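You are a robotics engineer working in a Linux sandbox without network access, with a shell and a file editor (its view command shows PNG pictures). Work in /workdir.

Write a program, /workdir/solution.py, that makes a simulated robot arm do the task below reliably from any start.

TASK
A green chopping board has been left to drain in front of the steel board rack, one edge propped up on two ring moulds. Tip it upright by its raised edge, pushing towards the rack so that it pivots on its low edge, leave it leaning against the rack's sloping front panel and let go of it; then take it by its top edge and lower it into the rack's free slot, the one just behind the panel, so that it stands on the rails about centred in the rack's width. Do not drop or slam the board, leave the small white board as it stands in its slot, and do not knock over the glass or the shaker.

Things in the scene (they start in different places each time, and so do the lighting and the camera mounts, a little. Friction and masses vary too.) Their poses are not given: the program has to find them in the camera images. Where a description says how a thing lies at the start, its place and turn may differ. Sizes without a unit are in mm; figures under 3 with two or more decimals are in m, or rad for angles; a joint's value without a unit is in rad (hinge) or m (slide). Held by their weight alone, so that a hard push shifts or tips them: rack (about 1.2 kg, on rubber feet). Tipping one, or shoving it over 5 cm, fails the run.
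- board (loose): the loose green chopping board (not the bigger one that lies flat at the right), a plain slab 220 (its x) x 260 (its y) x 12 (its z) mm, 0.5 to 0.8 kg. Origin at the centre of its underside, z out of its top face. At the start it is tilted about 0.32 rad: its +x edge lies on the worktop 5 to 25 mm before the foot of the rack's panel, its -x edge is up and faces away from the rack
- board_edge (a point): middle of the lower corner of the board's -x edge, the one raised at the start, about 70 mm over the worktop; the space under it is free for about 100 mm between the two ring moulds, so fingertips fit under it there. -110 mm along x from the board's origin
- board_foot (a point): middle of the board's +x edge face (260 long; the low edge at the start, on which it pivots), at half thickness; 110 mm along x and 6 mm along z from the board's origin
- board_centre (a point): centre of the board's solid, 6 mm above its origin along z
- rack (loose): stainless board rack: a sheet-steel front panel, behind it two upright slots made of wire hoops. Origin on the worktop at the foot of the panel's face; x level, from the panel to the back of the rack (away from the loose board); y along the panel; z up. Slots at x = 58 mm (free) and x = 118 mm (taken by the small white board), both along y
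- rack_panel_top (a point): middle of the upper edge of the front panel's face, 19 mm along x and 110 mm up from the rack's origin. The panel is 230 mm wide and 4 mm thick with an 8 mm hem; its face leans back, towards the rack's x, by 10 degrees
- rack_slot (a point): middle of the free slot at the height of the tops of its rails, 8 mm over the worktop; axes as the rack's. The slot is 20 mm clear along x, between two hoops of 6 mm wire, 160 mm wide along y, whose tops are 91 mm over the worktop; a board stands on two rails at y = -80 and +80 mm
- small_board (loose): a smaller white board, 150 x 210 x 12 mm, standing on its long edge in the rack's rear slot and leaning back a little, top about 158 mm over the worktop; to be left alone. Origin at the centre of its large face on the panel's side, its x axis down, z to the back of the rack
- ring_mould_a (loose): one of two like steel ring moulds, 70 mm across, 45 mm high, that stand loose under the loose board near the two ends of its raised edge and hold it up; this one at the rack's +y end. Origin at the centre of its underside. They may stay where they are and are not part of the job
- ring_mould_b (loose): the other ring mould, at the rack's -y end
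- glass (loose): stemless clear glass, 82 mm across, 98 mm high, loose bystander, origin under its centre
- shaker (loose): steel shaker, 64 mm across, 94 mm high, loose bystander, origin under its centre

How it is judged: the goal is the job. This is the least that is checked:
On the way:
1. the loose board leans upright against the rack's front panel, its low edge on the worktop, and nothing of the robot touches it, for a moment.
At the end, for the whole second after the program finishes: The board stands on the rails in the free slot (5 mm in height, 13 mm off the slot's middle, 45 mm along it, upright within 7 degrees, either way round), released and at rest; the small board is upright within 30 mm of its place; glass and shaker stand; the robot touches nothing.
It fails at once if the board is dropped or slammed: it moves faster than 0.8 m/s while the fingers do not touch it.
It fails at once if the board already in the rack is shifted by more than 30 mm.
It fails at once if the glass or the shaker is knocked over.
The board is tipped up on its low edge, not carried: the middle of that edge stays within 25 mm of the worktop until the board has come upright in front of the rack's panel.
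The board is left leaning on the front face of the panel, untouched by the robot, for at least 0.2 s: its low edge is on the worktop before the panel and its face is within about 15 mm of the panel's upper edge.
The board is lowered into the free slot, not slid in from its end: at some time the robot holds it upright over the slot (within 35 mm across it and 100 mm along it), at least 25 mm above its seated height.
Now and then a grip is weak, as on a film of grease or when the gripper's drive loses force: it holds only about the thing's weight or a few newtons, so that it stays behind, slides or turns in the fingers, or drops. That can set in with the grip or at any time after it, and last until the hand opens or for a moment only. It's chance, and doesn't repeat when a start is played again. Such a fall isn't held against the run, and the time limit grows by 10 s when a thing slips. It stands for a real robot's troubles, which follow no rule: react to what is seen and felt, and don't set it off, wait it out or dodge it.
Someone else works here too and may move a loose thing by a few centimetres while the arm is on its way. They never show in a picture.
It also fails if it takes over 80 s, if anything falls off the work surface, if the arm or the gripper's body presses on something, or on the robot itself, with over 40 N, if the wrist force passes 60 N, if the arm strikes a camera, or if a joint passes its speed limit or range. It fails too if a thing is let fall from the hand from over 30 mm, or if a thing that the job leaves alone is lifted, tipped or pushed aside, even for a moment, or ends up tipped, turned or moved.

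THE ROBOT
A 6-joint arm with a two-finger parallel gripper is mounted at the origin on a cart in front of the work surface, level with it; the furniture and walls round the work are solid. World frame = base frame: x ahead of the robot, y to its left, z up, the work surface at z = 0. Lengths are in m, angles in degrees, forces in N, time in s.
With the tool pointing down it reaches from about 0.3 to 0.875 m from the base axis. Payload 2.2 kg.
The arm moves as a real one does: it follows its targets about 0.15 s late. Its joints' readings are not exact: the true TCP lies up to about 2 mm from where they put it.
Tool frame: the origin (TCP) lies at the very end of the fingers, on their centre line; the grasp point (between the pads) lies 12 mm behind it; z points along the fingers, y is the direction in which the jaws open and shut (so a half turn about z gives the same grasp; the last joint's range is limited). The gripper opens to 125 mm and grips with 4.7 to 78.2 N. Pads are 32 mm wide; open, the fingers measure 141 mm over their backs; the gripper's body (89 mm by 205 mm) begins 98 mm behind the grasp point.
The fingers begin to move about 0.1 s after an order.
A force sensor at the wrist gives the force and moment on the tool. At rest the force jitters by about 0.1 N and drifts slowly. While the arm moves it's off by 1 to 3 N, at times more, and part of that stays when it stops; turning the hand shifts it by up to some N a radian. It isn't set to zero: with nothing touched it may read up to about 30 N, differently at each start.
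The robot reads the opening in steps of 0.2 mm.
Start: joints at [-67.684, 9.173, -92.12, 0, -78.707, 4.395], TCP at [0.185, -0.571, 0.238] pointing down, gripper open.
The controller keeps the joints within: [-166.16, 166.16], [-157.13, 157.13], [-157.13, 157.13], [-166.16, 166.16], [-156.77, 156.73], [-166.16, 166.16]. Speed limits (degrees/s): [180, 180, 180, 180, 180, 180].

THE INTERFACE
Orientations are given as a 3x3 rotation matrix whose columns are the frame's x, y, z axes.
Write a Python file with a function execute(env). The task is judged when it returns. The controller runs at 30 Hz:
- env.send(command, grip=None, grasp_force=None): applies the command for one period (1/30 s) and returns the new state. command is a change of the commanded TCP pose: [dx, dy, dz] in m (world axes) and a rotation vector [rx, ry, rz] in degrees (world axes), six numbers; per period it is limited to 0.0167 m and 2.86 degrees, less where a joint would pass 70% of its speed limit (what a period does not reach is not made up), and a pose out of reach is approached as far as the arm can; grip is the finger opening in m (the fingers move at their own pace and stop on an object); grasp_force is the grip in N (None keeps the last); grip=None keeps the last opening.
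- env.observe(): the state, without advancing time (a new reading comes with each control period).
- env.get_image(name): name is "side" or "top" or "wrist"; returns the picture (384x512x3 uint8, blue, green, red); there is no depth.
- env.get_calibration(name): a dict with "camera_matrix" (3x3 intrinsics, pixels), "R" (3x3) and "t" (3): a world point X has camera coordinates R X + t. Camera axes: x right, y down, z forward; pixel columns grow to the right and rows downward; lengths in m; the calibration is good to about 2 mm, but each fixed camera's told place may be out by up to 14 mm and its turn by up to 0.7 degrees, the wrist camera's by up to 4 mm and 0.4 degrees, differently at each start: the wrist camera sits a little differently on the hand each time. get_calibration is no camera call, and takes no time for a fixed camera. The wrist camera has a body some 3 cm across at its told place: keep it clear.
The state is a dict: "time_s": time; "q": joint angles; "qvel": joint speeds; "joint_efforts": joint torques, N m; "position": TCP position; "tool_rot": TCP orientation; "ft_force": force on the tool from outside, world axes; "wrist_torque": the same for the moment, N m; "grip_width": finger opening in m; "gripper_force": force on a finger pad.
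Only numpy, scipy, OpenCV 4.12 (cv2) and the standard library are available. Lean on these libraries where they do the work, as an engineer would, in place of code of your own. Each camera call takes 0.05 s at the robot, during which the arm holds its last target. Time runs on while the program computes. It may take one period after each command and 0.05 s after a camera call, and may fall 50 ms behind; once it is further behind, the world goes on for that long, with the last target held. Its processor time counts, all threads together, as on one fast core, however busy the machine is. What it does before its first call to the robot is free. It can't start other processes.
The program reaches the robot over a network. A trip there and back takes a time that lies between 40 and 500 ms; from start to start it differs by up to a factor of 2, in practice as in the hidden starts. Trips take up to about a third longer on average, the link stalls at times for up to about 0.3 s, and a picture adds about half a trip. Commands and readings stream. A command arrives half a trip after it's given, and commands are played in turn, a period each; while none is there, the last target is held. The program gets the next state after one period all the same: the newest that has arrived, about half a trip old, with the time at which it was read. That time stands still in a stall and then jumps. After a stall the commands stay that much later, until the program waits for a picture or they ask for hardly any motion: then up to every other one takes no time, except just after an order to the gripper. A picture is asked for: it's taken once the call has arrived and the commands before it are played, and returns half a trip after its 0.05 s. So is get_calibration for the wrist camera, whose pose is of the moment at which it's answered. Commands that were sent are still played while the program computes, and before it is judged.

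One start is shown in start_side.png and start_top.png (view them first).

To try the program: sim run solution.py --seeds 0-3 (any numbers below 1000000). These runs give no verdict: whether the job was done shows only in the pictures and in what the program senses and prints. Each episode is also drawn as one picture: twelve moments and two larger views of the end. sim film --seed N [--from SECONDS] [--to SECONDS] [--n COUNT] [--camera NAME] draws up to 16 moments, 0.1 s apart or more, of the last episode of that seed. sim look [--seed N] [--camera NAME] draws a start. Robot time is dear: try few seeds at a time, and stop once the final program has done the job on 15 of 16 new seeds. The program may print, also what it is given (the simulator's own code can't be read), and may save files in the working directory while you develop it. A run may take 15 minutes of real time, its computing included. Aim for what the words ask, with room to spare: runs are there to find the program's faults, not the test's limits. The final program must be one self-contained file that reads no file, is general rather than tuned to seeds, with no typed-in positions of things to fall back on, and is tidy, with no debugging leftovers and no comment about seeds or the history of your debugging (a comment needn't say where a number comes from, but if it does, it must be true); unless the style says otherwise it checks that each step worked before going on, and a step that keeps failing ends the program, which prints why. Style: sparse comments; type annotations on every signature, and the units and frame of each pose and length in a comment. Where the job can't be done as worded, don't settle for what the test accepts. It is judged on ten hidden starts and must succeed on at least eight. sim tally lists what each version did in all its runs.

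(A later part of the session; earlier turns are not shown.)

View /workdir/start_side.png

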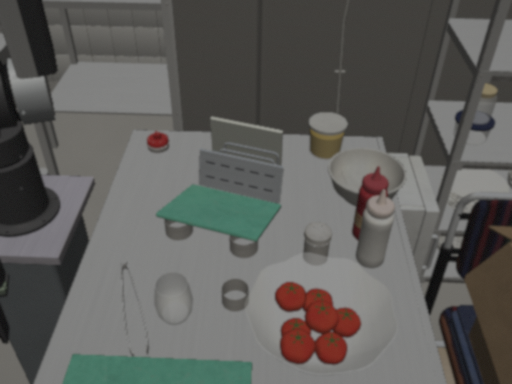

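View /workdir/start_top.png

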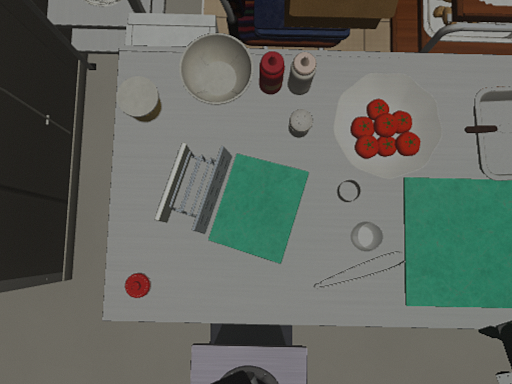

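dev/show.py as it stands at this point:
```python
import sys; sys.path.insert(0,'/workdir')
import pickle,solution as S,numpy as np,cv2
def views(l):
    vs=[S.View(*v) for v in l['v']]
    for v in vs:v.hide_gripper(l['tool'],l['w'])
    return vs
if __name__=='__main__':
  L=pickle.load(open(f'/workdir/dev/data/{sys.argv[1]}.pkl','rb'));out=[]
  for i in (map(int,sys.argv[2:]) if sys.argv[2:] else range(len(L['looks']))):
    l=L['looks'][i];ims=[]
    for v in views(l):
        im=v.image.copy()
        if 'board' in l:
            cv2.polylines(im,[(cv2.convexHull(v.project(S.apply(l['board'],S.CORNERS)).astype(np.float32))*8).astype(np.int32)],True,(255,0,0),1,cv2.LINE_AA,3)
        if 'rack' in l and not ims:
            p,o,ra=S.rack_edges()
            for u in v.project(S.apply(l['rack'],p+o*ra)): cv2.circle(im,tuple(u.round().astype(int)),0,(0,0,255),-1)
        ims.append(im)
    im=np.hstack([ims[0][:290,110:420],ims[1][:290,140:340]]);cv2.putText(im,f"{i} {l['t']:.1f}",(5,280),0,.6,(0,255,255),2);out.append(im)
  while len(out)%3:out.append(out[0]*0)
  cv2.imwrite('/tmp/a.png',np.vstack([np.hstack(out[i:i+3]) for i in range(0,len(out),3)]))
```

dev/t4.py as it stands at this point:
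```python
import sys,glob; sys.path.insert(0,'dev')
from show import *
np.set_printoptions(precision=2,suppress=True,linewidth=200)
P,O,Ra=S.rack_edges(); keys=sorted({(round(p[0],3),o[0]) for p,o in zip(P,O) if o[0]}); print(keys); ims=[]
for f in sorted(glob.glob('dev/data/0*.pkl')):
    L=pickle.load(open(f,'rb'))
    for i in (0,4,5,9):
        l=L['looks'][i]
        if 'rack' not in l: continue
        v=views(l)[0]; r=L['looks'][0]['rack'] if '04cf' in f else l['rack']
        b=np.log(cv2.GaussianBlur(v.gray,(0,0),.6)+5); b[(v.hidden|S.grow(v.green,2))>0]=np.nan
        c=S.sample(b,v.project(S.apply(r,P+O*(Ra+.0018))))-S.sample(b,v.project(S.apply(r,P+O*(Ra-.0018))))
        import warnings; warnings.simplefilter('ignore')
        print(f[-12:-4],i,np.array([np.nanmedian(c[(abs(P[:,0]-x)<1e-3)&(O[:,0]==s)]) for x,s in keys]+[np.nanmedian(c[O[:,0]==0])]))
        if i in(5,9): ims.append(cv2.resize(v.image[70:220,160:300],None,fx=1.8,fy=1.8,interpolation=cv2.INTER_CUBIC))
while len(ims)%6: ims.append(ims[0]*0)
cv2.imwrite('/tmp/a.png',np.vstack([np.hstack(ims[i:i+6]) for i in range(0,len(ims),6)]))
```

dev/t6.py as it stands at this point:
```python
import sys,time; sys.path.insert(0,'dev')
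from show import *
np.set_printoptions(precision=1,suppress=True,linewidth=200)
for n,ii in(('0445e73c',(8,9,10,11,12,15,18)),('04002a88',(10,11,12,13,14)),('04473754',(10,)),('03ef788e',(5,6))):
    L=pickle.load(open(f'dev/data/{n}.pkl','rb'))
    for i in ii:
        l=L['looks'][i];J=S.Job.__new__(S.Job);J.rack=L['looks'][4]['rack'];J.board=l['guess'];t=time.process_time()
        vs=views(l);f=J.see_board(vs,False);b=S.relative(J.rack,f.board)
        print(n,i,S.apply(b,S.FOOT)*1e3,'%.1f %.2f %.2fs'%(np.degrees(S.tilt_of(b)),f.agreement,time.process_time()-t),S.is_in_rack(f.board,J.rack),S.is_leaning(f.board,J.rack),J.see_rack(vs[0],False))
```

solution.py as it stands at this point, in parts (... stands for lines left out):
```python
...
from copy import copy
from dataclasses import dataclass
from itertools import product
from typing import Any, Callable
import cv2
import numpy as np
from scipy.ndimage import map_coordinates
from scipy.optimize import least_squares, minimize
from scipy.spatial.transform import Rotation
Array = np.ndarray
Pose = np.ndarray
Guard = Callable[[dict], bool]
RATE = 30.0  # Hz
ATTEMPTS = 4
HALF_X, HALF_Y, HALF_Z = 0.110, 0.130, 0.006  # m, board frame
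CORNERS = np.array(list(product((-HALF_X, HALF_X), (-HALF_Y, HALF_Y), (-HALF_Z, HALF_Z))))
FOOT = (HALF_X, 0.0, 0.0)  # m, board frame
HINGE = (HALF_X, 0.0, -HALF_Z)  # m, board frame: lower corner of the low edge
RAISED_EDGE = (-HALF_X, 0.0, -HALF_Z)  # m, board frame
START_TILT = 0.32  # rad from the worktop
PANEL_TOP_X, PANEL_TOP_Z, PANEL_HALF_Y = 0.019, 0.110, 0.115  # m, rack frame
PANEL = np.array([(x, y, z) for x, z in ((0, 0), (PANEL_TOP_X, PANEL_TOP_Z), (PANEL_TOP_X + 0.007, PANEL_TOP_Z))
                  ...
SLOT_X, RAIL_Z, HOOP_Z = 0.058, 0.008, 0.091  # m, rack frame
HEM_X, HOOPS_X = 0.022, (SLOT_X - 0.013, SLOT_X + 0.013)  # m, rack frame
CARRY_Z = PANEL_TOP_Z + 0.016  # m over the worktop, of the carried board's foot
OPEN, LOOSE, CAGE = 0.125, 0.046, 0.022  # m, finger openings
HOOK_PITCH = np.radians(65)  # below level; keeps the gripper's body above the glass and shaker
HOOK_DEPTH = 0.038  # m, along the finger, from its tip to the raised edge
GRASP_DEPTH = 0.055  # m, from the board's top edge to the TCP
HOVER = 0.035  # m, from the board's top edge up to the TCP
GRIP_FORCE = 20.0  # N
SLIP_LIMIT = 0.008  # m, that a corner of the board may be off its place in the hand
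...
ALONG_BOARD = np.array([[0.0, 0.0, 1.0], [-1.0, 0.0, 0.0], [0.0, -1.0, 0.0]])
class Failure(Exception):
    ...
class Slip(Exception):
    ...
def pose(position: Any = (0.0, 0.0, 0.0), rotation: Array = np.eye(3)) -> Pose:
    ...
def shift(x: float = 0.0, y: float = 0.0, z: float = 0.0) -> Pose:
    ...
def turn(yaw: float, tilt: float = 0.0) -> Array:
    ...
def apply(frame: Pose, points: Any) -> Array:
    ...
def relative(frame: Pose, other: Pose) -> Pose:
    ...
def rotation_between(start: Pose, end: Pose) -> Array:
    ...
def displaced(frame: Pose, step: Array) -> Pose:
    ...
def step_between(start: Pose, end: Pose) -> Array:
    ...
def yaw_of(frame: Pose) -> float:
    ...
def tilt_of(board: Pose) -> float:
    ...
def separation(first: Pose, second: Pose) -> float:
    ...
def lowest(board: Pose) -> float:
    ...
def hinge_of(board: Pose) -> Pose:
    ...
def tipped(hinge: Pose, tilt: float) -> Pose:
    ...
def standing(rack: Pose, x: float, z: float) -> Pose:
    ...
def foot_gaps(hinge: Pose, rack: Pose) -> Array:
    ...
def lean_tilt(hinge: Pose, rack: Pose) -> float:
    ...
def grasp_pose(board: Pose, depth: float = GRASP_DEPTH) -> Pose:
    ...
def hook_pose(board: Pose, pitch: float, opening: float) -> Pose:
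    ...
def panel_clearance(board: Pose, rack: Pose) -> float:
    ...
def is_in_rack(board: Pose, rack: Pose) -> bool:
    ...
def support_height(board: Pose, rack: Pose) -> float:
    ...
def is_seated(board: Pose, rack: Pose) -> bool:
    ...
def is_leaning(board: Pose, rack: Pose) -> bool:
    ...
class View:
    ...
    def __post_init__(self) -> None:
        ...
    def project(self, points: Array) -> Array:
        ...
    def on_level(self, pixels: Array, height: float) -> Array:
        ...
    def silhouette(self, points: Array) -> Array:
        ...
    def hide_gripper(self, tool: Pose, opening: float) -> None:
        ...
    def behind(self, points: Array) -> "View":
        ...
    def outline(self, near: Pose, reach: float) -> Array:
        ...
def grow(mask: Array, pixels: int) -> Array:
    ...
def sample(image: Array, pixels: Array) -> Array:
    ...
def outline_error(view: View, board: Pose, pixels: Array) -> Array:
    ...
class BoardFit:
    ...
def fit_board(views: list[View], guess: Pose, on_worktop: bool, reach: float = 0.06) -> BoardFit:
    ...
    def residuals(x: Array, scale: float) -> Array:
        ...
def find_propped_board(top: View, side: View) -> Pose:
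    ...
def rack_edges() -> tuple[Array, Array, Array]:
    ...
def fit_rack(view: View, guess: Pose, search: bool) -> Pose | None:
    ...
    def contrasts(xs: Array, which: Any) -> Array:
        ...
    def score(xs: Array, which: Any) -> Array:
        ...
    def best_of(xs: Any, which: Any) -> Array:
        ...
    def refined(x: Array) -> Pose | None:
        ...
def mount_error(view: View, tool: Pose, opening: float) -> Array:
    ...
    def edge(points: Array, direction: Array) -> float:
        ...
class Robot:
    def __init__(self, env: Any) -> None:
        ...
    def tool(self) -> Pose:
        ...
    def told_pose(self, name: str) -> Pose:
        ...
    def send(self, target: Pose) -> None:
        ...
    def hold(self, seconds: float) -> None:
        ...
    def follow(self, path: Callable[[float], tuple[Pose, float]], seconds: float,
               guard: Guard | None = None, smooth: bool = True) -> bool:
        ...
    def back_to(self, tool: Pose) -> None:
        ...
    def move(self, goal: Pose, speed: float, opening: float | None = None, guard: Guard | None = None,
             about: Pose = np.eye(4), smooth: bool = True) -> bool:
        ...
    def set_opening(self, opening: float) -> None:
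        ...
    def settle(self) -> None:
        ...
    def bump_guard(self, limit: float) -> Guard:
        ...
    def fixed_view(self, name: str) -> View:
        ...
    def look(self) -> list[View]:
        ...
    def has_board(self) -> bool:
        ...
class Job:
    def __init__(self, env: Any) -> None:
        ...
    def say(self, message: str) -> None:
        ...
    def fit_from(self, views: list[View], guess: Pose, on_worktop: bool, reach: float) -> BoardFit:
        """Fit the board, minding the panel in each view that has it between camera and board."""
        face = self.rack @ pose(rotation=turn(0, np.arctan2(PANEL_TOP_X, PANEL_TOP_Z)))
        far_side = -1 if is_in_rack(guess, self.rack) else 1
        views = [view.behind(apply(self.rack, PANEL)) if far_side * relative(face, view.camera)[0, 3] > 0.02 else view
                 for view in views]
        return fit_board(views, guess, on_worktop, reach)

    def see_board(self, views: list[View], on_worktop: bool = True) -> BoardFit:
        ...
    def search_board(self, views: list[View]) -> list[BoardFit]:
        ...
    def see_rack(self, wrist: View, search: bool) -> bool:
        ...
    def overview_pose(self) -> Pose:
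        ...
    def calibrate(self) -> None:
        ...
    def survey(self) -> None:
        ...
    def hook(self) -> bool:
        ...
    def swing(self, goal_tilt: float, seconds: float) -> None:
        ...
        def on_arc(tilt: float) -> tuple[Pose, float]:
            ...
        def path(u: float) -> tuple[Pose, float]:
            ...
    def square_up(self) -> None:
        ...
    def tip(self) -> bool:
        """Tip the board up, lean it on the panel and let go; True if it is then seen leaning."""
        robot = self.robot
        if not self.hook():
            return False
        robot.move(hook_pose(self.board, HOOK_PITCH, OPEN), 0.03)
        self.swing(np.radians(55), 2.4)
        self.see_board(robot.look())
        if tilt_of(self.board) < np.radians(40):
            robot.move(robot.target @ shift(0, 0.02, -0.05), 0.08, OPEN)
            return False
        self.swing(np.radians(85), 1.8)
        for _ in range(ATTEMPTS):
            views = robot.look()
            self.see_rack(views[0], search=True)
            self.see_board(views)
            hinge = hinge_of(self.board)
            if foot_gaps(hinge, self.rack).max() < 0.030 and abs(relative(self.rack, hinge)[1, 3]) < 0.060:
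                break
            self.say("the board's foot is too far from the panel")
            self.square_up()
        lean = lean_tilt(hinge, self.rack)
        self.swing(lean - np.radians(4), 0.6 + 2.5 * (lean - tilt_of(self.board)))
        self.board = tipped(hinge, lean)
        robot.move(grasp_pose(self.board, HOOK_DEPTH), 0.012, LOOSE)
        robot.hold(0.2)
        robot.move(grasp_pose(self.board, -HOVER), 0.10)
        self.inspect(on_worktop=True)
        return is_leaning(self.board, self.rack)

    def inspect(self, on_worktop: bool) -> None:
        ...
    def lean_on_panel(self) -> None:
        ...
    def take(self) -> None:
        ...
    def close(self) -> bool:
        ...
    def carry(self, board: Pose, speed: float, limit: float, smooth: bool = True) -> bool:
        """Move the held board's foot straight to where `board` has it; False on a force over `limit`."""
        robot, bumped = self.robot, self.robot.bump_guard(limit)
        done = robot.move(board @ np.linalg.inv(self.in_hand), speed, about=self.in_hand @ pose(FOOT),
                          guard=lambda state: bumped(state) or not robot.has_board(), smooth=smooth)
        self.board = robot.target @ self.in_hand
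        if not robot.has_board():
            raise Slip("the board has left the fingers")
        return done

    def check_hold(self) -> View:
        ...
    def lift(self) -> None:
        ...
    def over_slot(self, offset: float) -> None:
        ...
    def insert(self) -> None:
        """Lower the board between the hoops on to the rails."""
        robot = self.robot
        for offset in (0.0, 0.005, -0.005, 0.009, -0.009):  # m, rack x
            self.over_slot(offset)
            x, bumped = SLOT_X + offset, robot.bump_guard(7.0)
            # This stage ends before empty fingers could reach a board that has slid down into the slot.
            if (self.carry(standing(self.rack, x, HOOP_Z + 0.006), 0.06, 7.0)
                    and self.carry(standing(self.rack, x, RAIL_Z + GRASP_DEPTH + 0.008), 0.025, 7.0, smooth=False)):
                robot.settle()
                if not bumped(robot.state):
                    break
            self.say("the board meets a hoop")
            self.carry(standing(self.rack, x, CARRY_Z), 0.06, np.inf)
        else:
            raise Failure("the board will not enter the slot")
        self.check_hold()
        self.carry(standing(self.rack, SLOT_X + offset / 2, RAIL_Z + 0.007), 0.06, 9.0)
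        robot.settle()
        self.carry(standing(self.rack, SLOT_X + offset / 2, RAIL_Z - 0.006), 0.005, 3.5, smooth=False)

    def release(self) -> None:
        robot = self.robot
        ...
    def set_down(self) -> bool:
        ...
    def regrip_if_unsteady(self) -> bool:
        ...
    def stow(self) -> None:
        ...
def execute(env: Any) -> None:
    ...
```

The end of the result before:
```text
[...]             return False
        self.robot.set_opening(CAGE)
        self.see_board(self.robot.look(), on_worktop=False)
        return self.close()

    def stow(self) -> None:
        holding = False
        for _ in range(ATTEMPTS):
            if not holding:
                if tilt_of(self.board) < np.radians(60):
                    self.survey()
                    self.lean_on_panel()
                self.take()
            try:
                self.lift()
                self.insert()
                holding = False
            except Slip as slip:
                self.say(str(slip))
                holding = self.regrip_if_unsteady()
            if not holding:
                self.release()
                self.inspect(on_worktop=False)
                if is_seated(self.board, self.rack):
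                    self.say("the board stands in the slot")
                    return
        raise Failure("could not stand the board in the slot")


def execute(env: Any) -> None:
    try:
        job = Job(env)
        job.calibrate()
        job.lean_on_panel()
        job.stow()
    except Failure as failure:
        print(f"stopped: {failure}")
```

```bash
cd /workdir; python3 - <<'E'
s=open('solution.py').read()
def sub(a,b):
    global s
    assert a in s,a
    s=s.replace(a,b)
sub("0.005, 3.5, smooth=False)\n","0.005, 3.5, smooth=False)\n        if lowest(self.board) > RAIL_Z + SLIP_LIMIT:\n            raise Slip(\"the board has stopped short of the rails\")\n")
sub("            self.square_up()\n","            self.square_up()\n        else:\n            raise Failure(\"could not bring the board's foot to the panel\")\n")
sub('''"""Move the held board's foot straight to where `board` has it; False on a force over `limit`."""''','''"""Move the held board to `board`, its foot going straight at `speed` (m/s); False past `limit` (N)."""''')
sub("minding the panel in each view that has it between camera and board.","within `reach` (m) of `guess`, minding the panel where it hides the board.")
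sub('''"""Fit the board, within''','''"""Fit the board within''')
open('solution.py','w').write(s)
E
sim run solution.py --seeds 100-107
```

```text
seed 100: ran (34.88 s, 0.19 s of it while the program computed)
  peaks (forces smoothed over 0.04 s; joint_speed as a share of its limit): {'wrist_N': 6.9, 'joint_speed': 0.33}
  printed:
     17.6 s  the board leans on the panel
     33.5 s  the board stands in the slot
seed 101: ran (33.82 s, 0.19 s of it while the program computed)
  peaks (forces smoothed over 0.04 s; joint_speed as a share of its limit): {'wrist_N': 8.33, 'joint_speed': 0.33}
  printed:
     17.3 s  the board leans on the panel
     32.5 s  the board stands in the slot
seed 102: ran (33.34 s, 0.17 s of it while the program computed)
  peaks (forces smoothed over 0.04 s; joint_speed as a share of its limit): {'wrist_N': 8.83, 'joint_speed': 0.31}; upsets: ['glass was moved 26 mm at 5.1 s']
  printed:
     16.9 s  the board leans on the panel
     32.0 s  the board stands in the slot
seed 103: ran (35.48 s, 0.18 s of it while the program computed)
  peaks (forces smoothed over 0.04 s; joint_speed as a share of its limit): {'wrist_N': 6.88, 'joint_speed': 0.36}
  printed:
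     18.1 s  the board leans on the panel
     34.1 s  the board stands in the slot
seed 104: ran (33.91 s, 0.2 s of it while the program computed)
  peaks (forces smoothed over 0.04 s; joint_speed as a share of its limit): {'wrist_N': 7.87, 'joint_speed': 0.33}
  printed:
     17.2 s  the board leans on the panel
     32.6 s  the board stands in the slot
seed 105: ran (34.18 s, 0.16 s of it while the program computed)
  peaks (forces smoothed over 0.04 s; joint_speed as a share of its limit): {'wrist_N': 8.61, 'joint_speed': 0.32}
  printed:
     17.1 s  the board leans on the panel
     32.8 s  the board stands in the slot
seed 106: ran (33.91 s, 0.17 s of it while the program computed)
  peaks (forces smoothed over 0.04 s; joint_speed as a share of its limit): {'wrist_N': 9.45, 'joint_speed': 0.32}
  printed:
     17.3 s  the board leans on the panel
     32.6 s  the board stands in the slot
seed 107: ran (35.13 s, 0.17 s of it while the program computed)
  peaks (forces smoothed over 0.04 s; joint_speed as a share of its limit): {'wrist_N': 9.52, 'joint_speed': 0.33}
  printed:
     17.5 s  the board leans on the panel
     33.8 s  the board stands in the slot
seed 100 drawn, picture: /workdir/pics/film_29_100.png
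seed 101 drawn, picture: /workdir/pics/film_29_101.png
seed 102 drawn, picture: /workdir/pics/film_29_102.png
seed 103 drawn, picture: /workdir/pics/film_29_103.png
seed 104 drawn, picture: /workdir/pics/film_29_104.png
seed 105 drawn, picture: /workdir/pics/film_29_105.png
seed 106 drawn, picture: /workdir/pics/film_29_106.png
seed 107 drawn, picture: /workdir/pics/film_29_107.png
8 run
```

```bash
cd /workdir; cat > dev/sheet.py <<'E'
import sys,glob,cv2,numpy as np
rows=[]
for s in sys.argv[1:]:
    im=cv2.imread(sorted(glob.glob(f'pics/film_*_{s}.png'),key=lambda p:int(p.split('_')[1]))[-1])
    c=lambda k:cv2.resize(im[225*(k//4)+30:225*(k//4)+210,300*(k%4)+60:300*(k%4)+240],(300,300),interpolation=cv2.INTER_CUBIC)
    d=np.clip(cv2.absdiff(c(0),c(11)).astype(int)*4,0,255).astype(np.uint8)
    r=np.hstack([c(11),d,cv2.resize(im[690:1010,200:370],(160,300))]);cv2.putText(r,s,(5,290),0,.7,(0,255,255),2);rows.append(r)
cv2.imwrite('/tmp/a.png',np.vstack([np.hstack(rows[i:i+2]) for i in range(0,len(rows),2)]))
E
python3 dev/sheet.py 100 101 102 103 104 105 106 107; sim film --seed 102 --from 6 --to 18 --n 16 --camera side
```

View /tmp/a.png

```text
picture: /workdir/pics/part_0_102.png
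```

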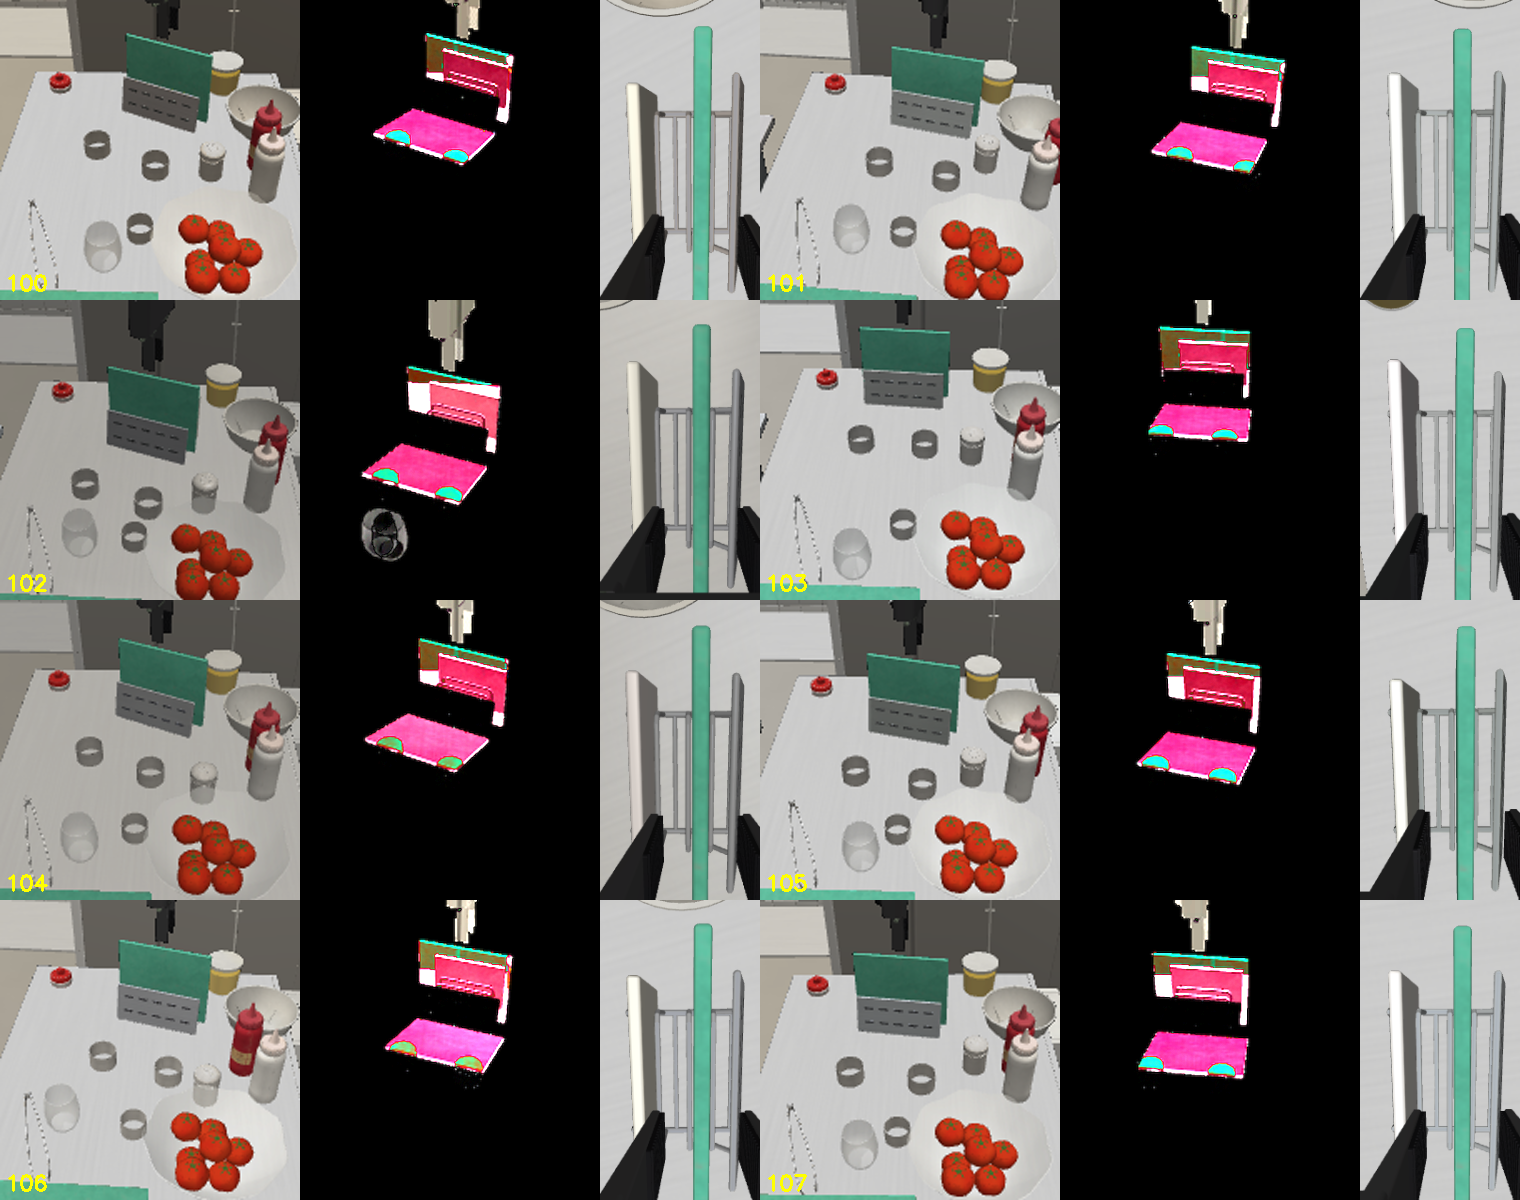

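View /workdir/pics/part_0_102.png

```bash
cd /workdir; sim run solution.py --seeds 108-115 | grep -v drawn; python3 dev/sheet.py 108 109 110 111 112 113 114 115
```

View /tmp/a.png

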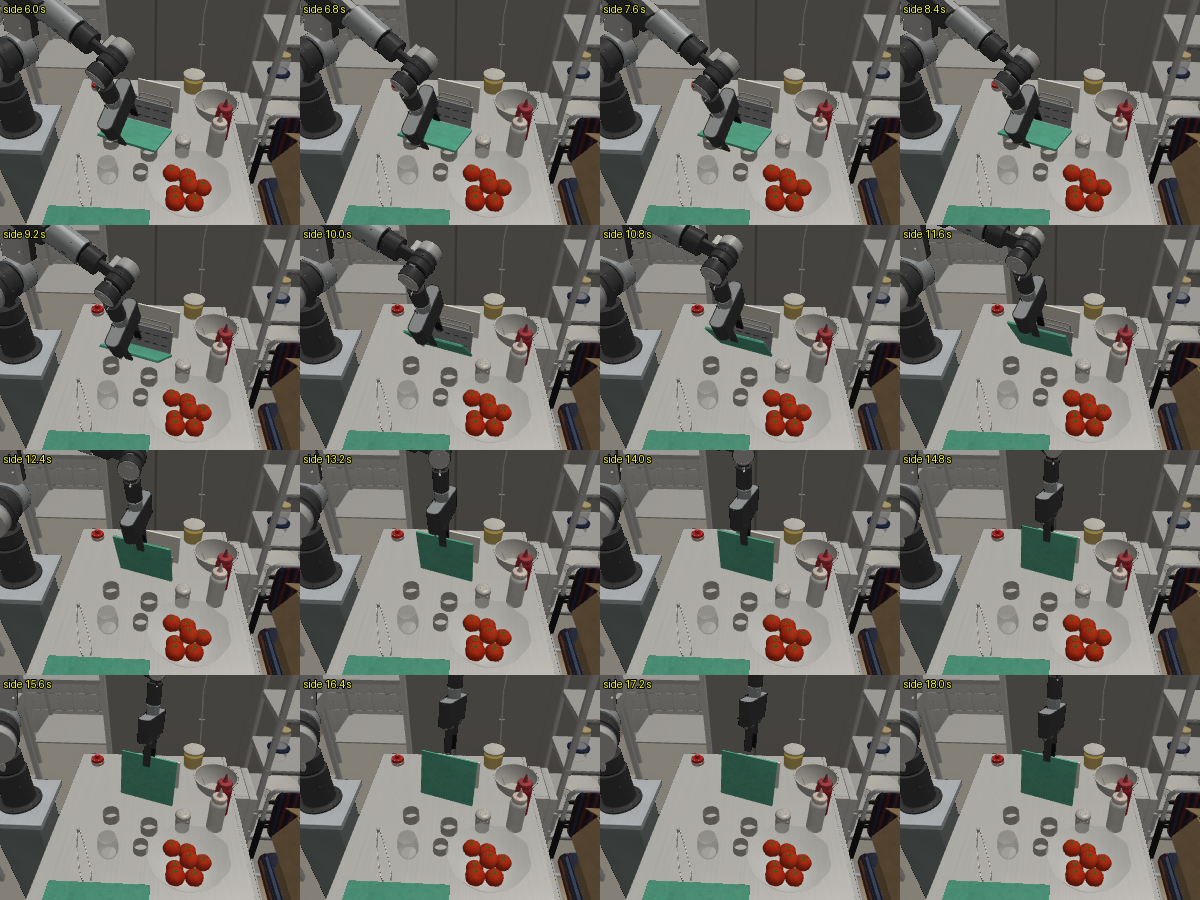

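```text
seed 108: ran (34.03 s, 0.15 s of it while the program computed)
  peaks (forces smoothed over 0.04 s; joint_speed as a share of its limit): {'wrist_N': 9.26, 'joint_speed': 0.32}; upsets: ['glass was moved 27 mm at 5.7 s']
  printed:
     17.2 s  the board leans on the panel
     32.7 s  the board stands in the slot
seed 109: ran (35.63 s, 0.2 s of it while the program computed)
  peaks (forces smoothed over 0.04 s; joint_speed as a share of its limit): {'wrist_N': 8.09, 'joint_speed': 0.33}
  printed:
     18.0 s  the board leans on the panel
     34.3 s  the board stands in the slot
seed 110: ran (33.47 s, 0.17 s of it while the program computed)
  peaks (forces smoothed over 0.04 s; joint_speed as a share of its limit): {'wrist_N': 7.68, 'joint_speed': 0.33}
  printed:
     16.9 s  the board leans on the panel
     32.1 s  the board stands in the slot
seed 111: ran (33.57 s, 0.16 s of it while the program computed)
  peaks (forces smoothed over 0.04 s; joint_speed as a share of its limit): {'wrist_N': 8.23, 'joint_speed': 0.33}
  printed:
     16.9 s  the board leans on the panel
     32.2 s  the board stands in the slot
seed 112: ran (34.19 s, 0.15 s of it while the program computed)
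  peaks (forces smoothed over 0.04 s; joint_speed as a share of its limit): {'wrist_N': 9.71, 'joint_speed': 0.34}
  printed:
     17.2 s  the board leans on the panel
     32.9 s  the board stands in the slot
seed 113: ran (35.36 s, 0.2 s of it while the program computed)
  peaks (forces smoothed over 0.04 s; joint_speed as a share of its limit): {'wrist_N': 8.97, 'joint_speed': 0.32}
  printed:
     18.4 s  the board leans on the panel
     34.0 s  the board stands in the slot
seed 114: ran (31.75 s, 0.17 s of it while the program computed)
  peaks (forces smoothed over 0.04 s; joint_speed as a share of its limit): {'wrist_N': 7.53, 'joint_speed': 0.34}
  printed:
     16.5 s  the board leans on the panel
     30.4 s  the board stands in the slot
seed 115: ran (34.98 s, 0.16 s of it while the program computed)
  peaks (forces smoothed over 0.04 s; joint_speed as a share of its limit): {'wrist_N': 7.22, 'joint_speed': 0.36}
  printed:
     17.8 s  the board leans on the panel
     33.6 s  the board stands in the slot
8 run
```

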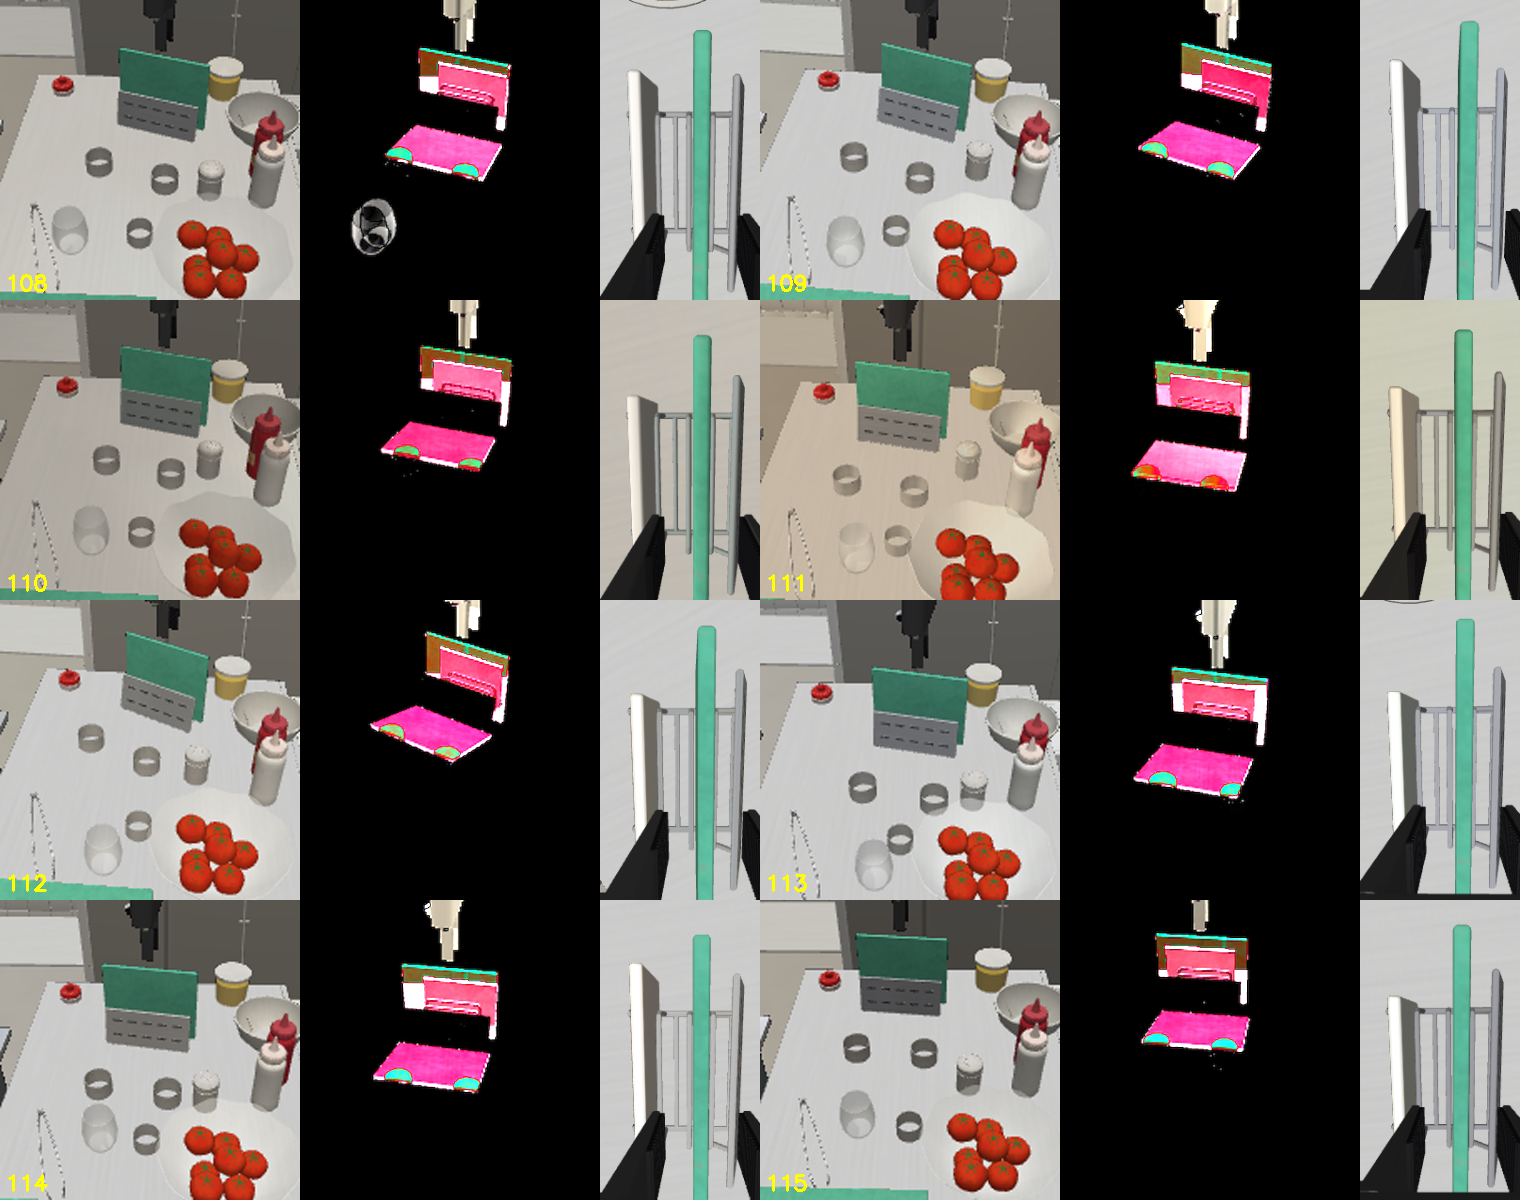

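```bash
cd /workdir; python3 - <<'E'
import sys,ast; sys.path.insert(0,'dev')
from show import *
for n,ii in(('04156a70',(8,9,14,15)),('04081a60',(8,)),('045951c6',(7,))):
    L=pickle.load(open(f'dev/data/{n}.pkl','rb'))
    for i in ii:
        b=L['looks'][i]['board'];print(n,i,'foot height %.3f support %.3f'%(S.lowest(b),S.support_height(b,L['looks'][4]['rack'])))
t=ast.parse(open('solution.py').read())
print('unannotated:',[f.name for f in ast.walk(t) if isinstance(f,ast.FunctionDef) and (f.returns is None or any(a.annotation is None and a.arg!='self' for a in f.args.args))])
E
grep -n -i "seed\|open(\|debug" solution.py; wc -l solution.py; sim tally
```

```text
04156a70 8 foot height 0.125 support 0.000
04156a70 9 foot height 0.092 support 0.091
04156a70 14 foot height 0.125 support 0.008
04156a70 15 foot height 0.069 support 0.008
04081a60 8 foot height 0.117 support 0.000
045951c6 7 foot height -0.001 support 0.000
unannotated: []
845 solution.py
versions 1-1: 1 runs
version 2, dev/wrap.py: 1 runs, on seeds 4; peak wrist force 8 N, highest fall 0 mm, largest shift of a thing to be left alone 17 mm
version 3, dev/wrap.py: 10 runs, on seeds 0-3,5-10; peak wrist force 11 N, highest fall 0 mm, largest shift of a thing to be left alone 5 mm
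version 4, dev/f_top.py: 1 runs, on seeds 11; peak wrist force 9 N, highest fall 82 mm, largest shift of a thing to be left alone 17 mm
version 5, dev/f_trav.py: 1 runs, on seeds 12; peak wrist force 8 N, highest fall 61 mm, largest shift of a thing to be left alone 5 mm
version 6, dev/f_slot.py: 1 runs, on seeds 13; peak wrist force 10 N, highest fall 77 mm, largest shift of a thing to be left alone 5 mm
version 7, dev/f_hoop.py: 1 runs, on seeds 14; peak wrist force 18 N, highest fall 0 mm, largest shift of a thing to be left alone 5 mm
version 8, dev/f_top.py: 1 runs, on seeds 15; peak wrist force 8 N, highest fall 80 mm, largest shift of a thing to be left alone 5 mm
version 9, dev/f_trav2.py: 1 runs, on seeds 16; peak wrist force 33 N, highest fall 22 mm, largest shift of a thing to be left alone 5 mm
version 10, dev/f_stay.py: 1 runs, on seeds 17; peak wrist force 8 N, highest fall 0 mm, largest shift of a thing to be left alone 5 mm
version 11, dev/f_mid.py: 1 runs, on seeds 18; peak wrist force 9 N, highest fall 34 mm, largest shift of a thing to be left alone 5 mm
version 12, dev/f_square.py: 1 runs, on seeds 19; peak wrist force 8 N, highest fall 0 mm, largest shift of a thing to be left alone 5 mm
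version 13, solution.py as it stands: 16 runs, on seeds 100-115; peak wrist force 10 N, highest fall 0 mm, largest shift of a thing to be left alone 5 mm
```

```bash
cd /workdir; sim film --seed 110 --from 0 --to 3 --n 16 --camera top; sim film --seed 110 --from 0 --to 33 --n 16 --camera side; python3 - <<'E'
import sys,glob; sys.path.insert(0,'dev')
from show import *
np.set_printoptions(precision=1,suppress=True,linewidth=200)
# rack-x of the small board's top edge, as seen by the wrist camera in each look
for n in '049b82da 0467cfde 04720deb 047e4fd9 045951c6 043d9d33'.split():
    L=pickle.load(open(f'dev/data/{n}.pkl','rb')); o=[]
    for i,l in enumerate(L['looks']):
        if 'rack' not in l or i in(0,4): continue
        v=views(l)[0]; xs=np.arange(.105,.15,.00025)
        p=np.mean([S.sample(v.gray,v.project(S.apply(l['rack'],np.c_[xs,xs*0+y,xs*0+.158]))) for y in(-.06,-.04,-.02)],0)
        o.append('%.0fs:%.1f'%(l['t'],xs[np.argmax(np.diff(p))]*1e3))
    print(n,o)
D=pickle.load(open('dev/data/survey.pkl','rb'))
a=[cv2.resize(D[i][1][100:260,170:340],None,fx=3,fy=3,interpolation=cv2.INTER_CUBIC) for i in(1,5)]
cv2.imwrite('/tmp/a.png',np.hstack(a+[np.clip(cv2.absdiff(*a).astype(int)*6,0,255).astype(np.uint8)]))
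E
ls -t pics | head -3
```

View /tmp/a.png

```text
picture: /workdir/pics/part_1_110.png
picture: /workdir/pics/part_2_110.png
049b82da ['18s:110.8', '24s:110.2', '25s:109.2', '34s:109.5']
0467cfde ['18s:110.5', '24s:110.5', '26s:109.8', '34s:109.5']
04720deb ['17s:111.0', '23s:110.8', '24s:110.2', '33s:110.5']
047e4fd9 ['16s:111.5', '20s:111.2', '27s:110.2', '35s:110.2']
045951c6 ['18s:111.8', '25s:111.8', '26s:111.5', '33s:110.8', '41s:111.5']
043d9d33 ['17s:111.8', '23s:111.0', '24s:110.0', '33s:110.2']
part_2_110.png
part_1_110.png
film_37_115.png
```

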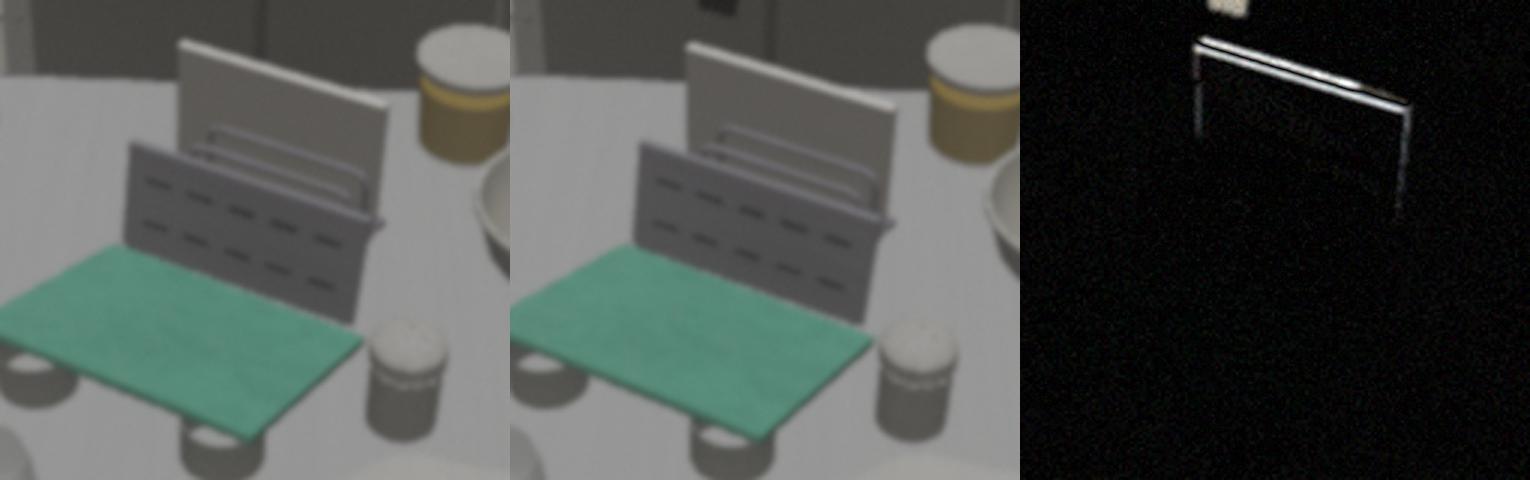

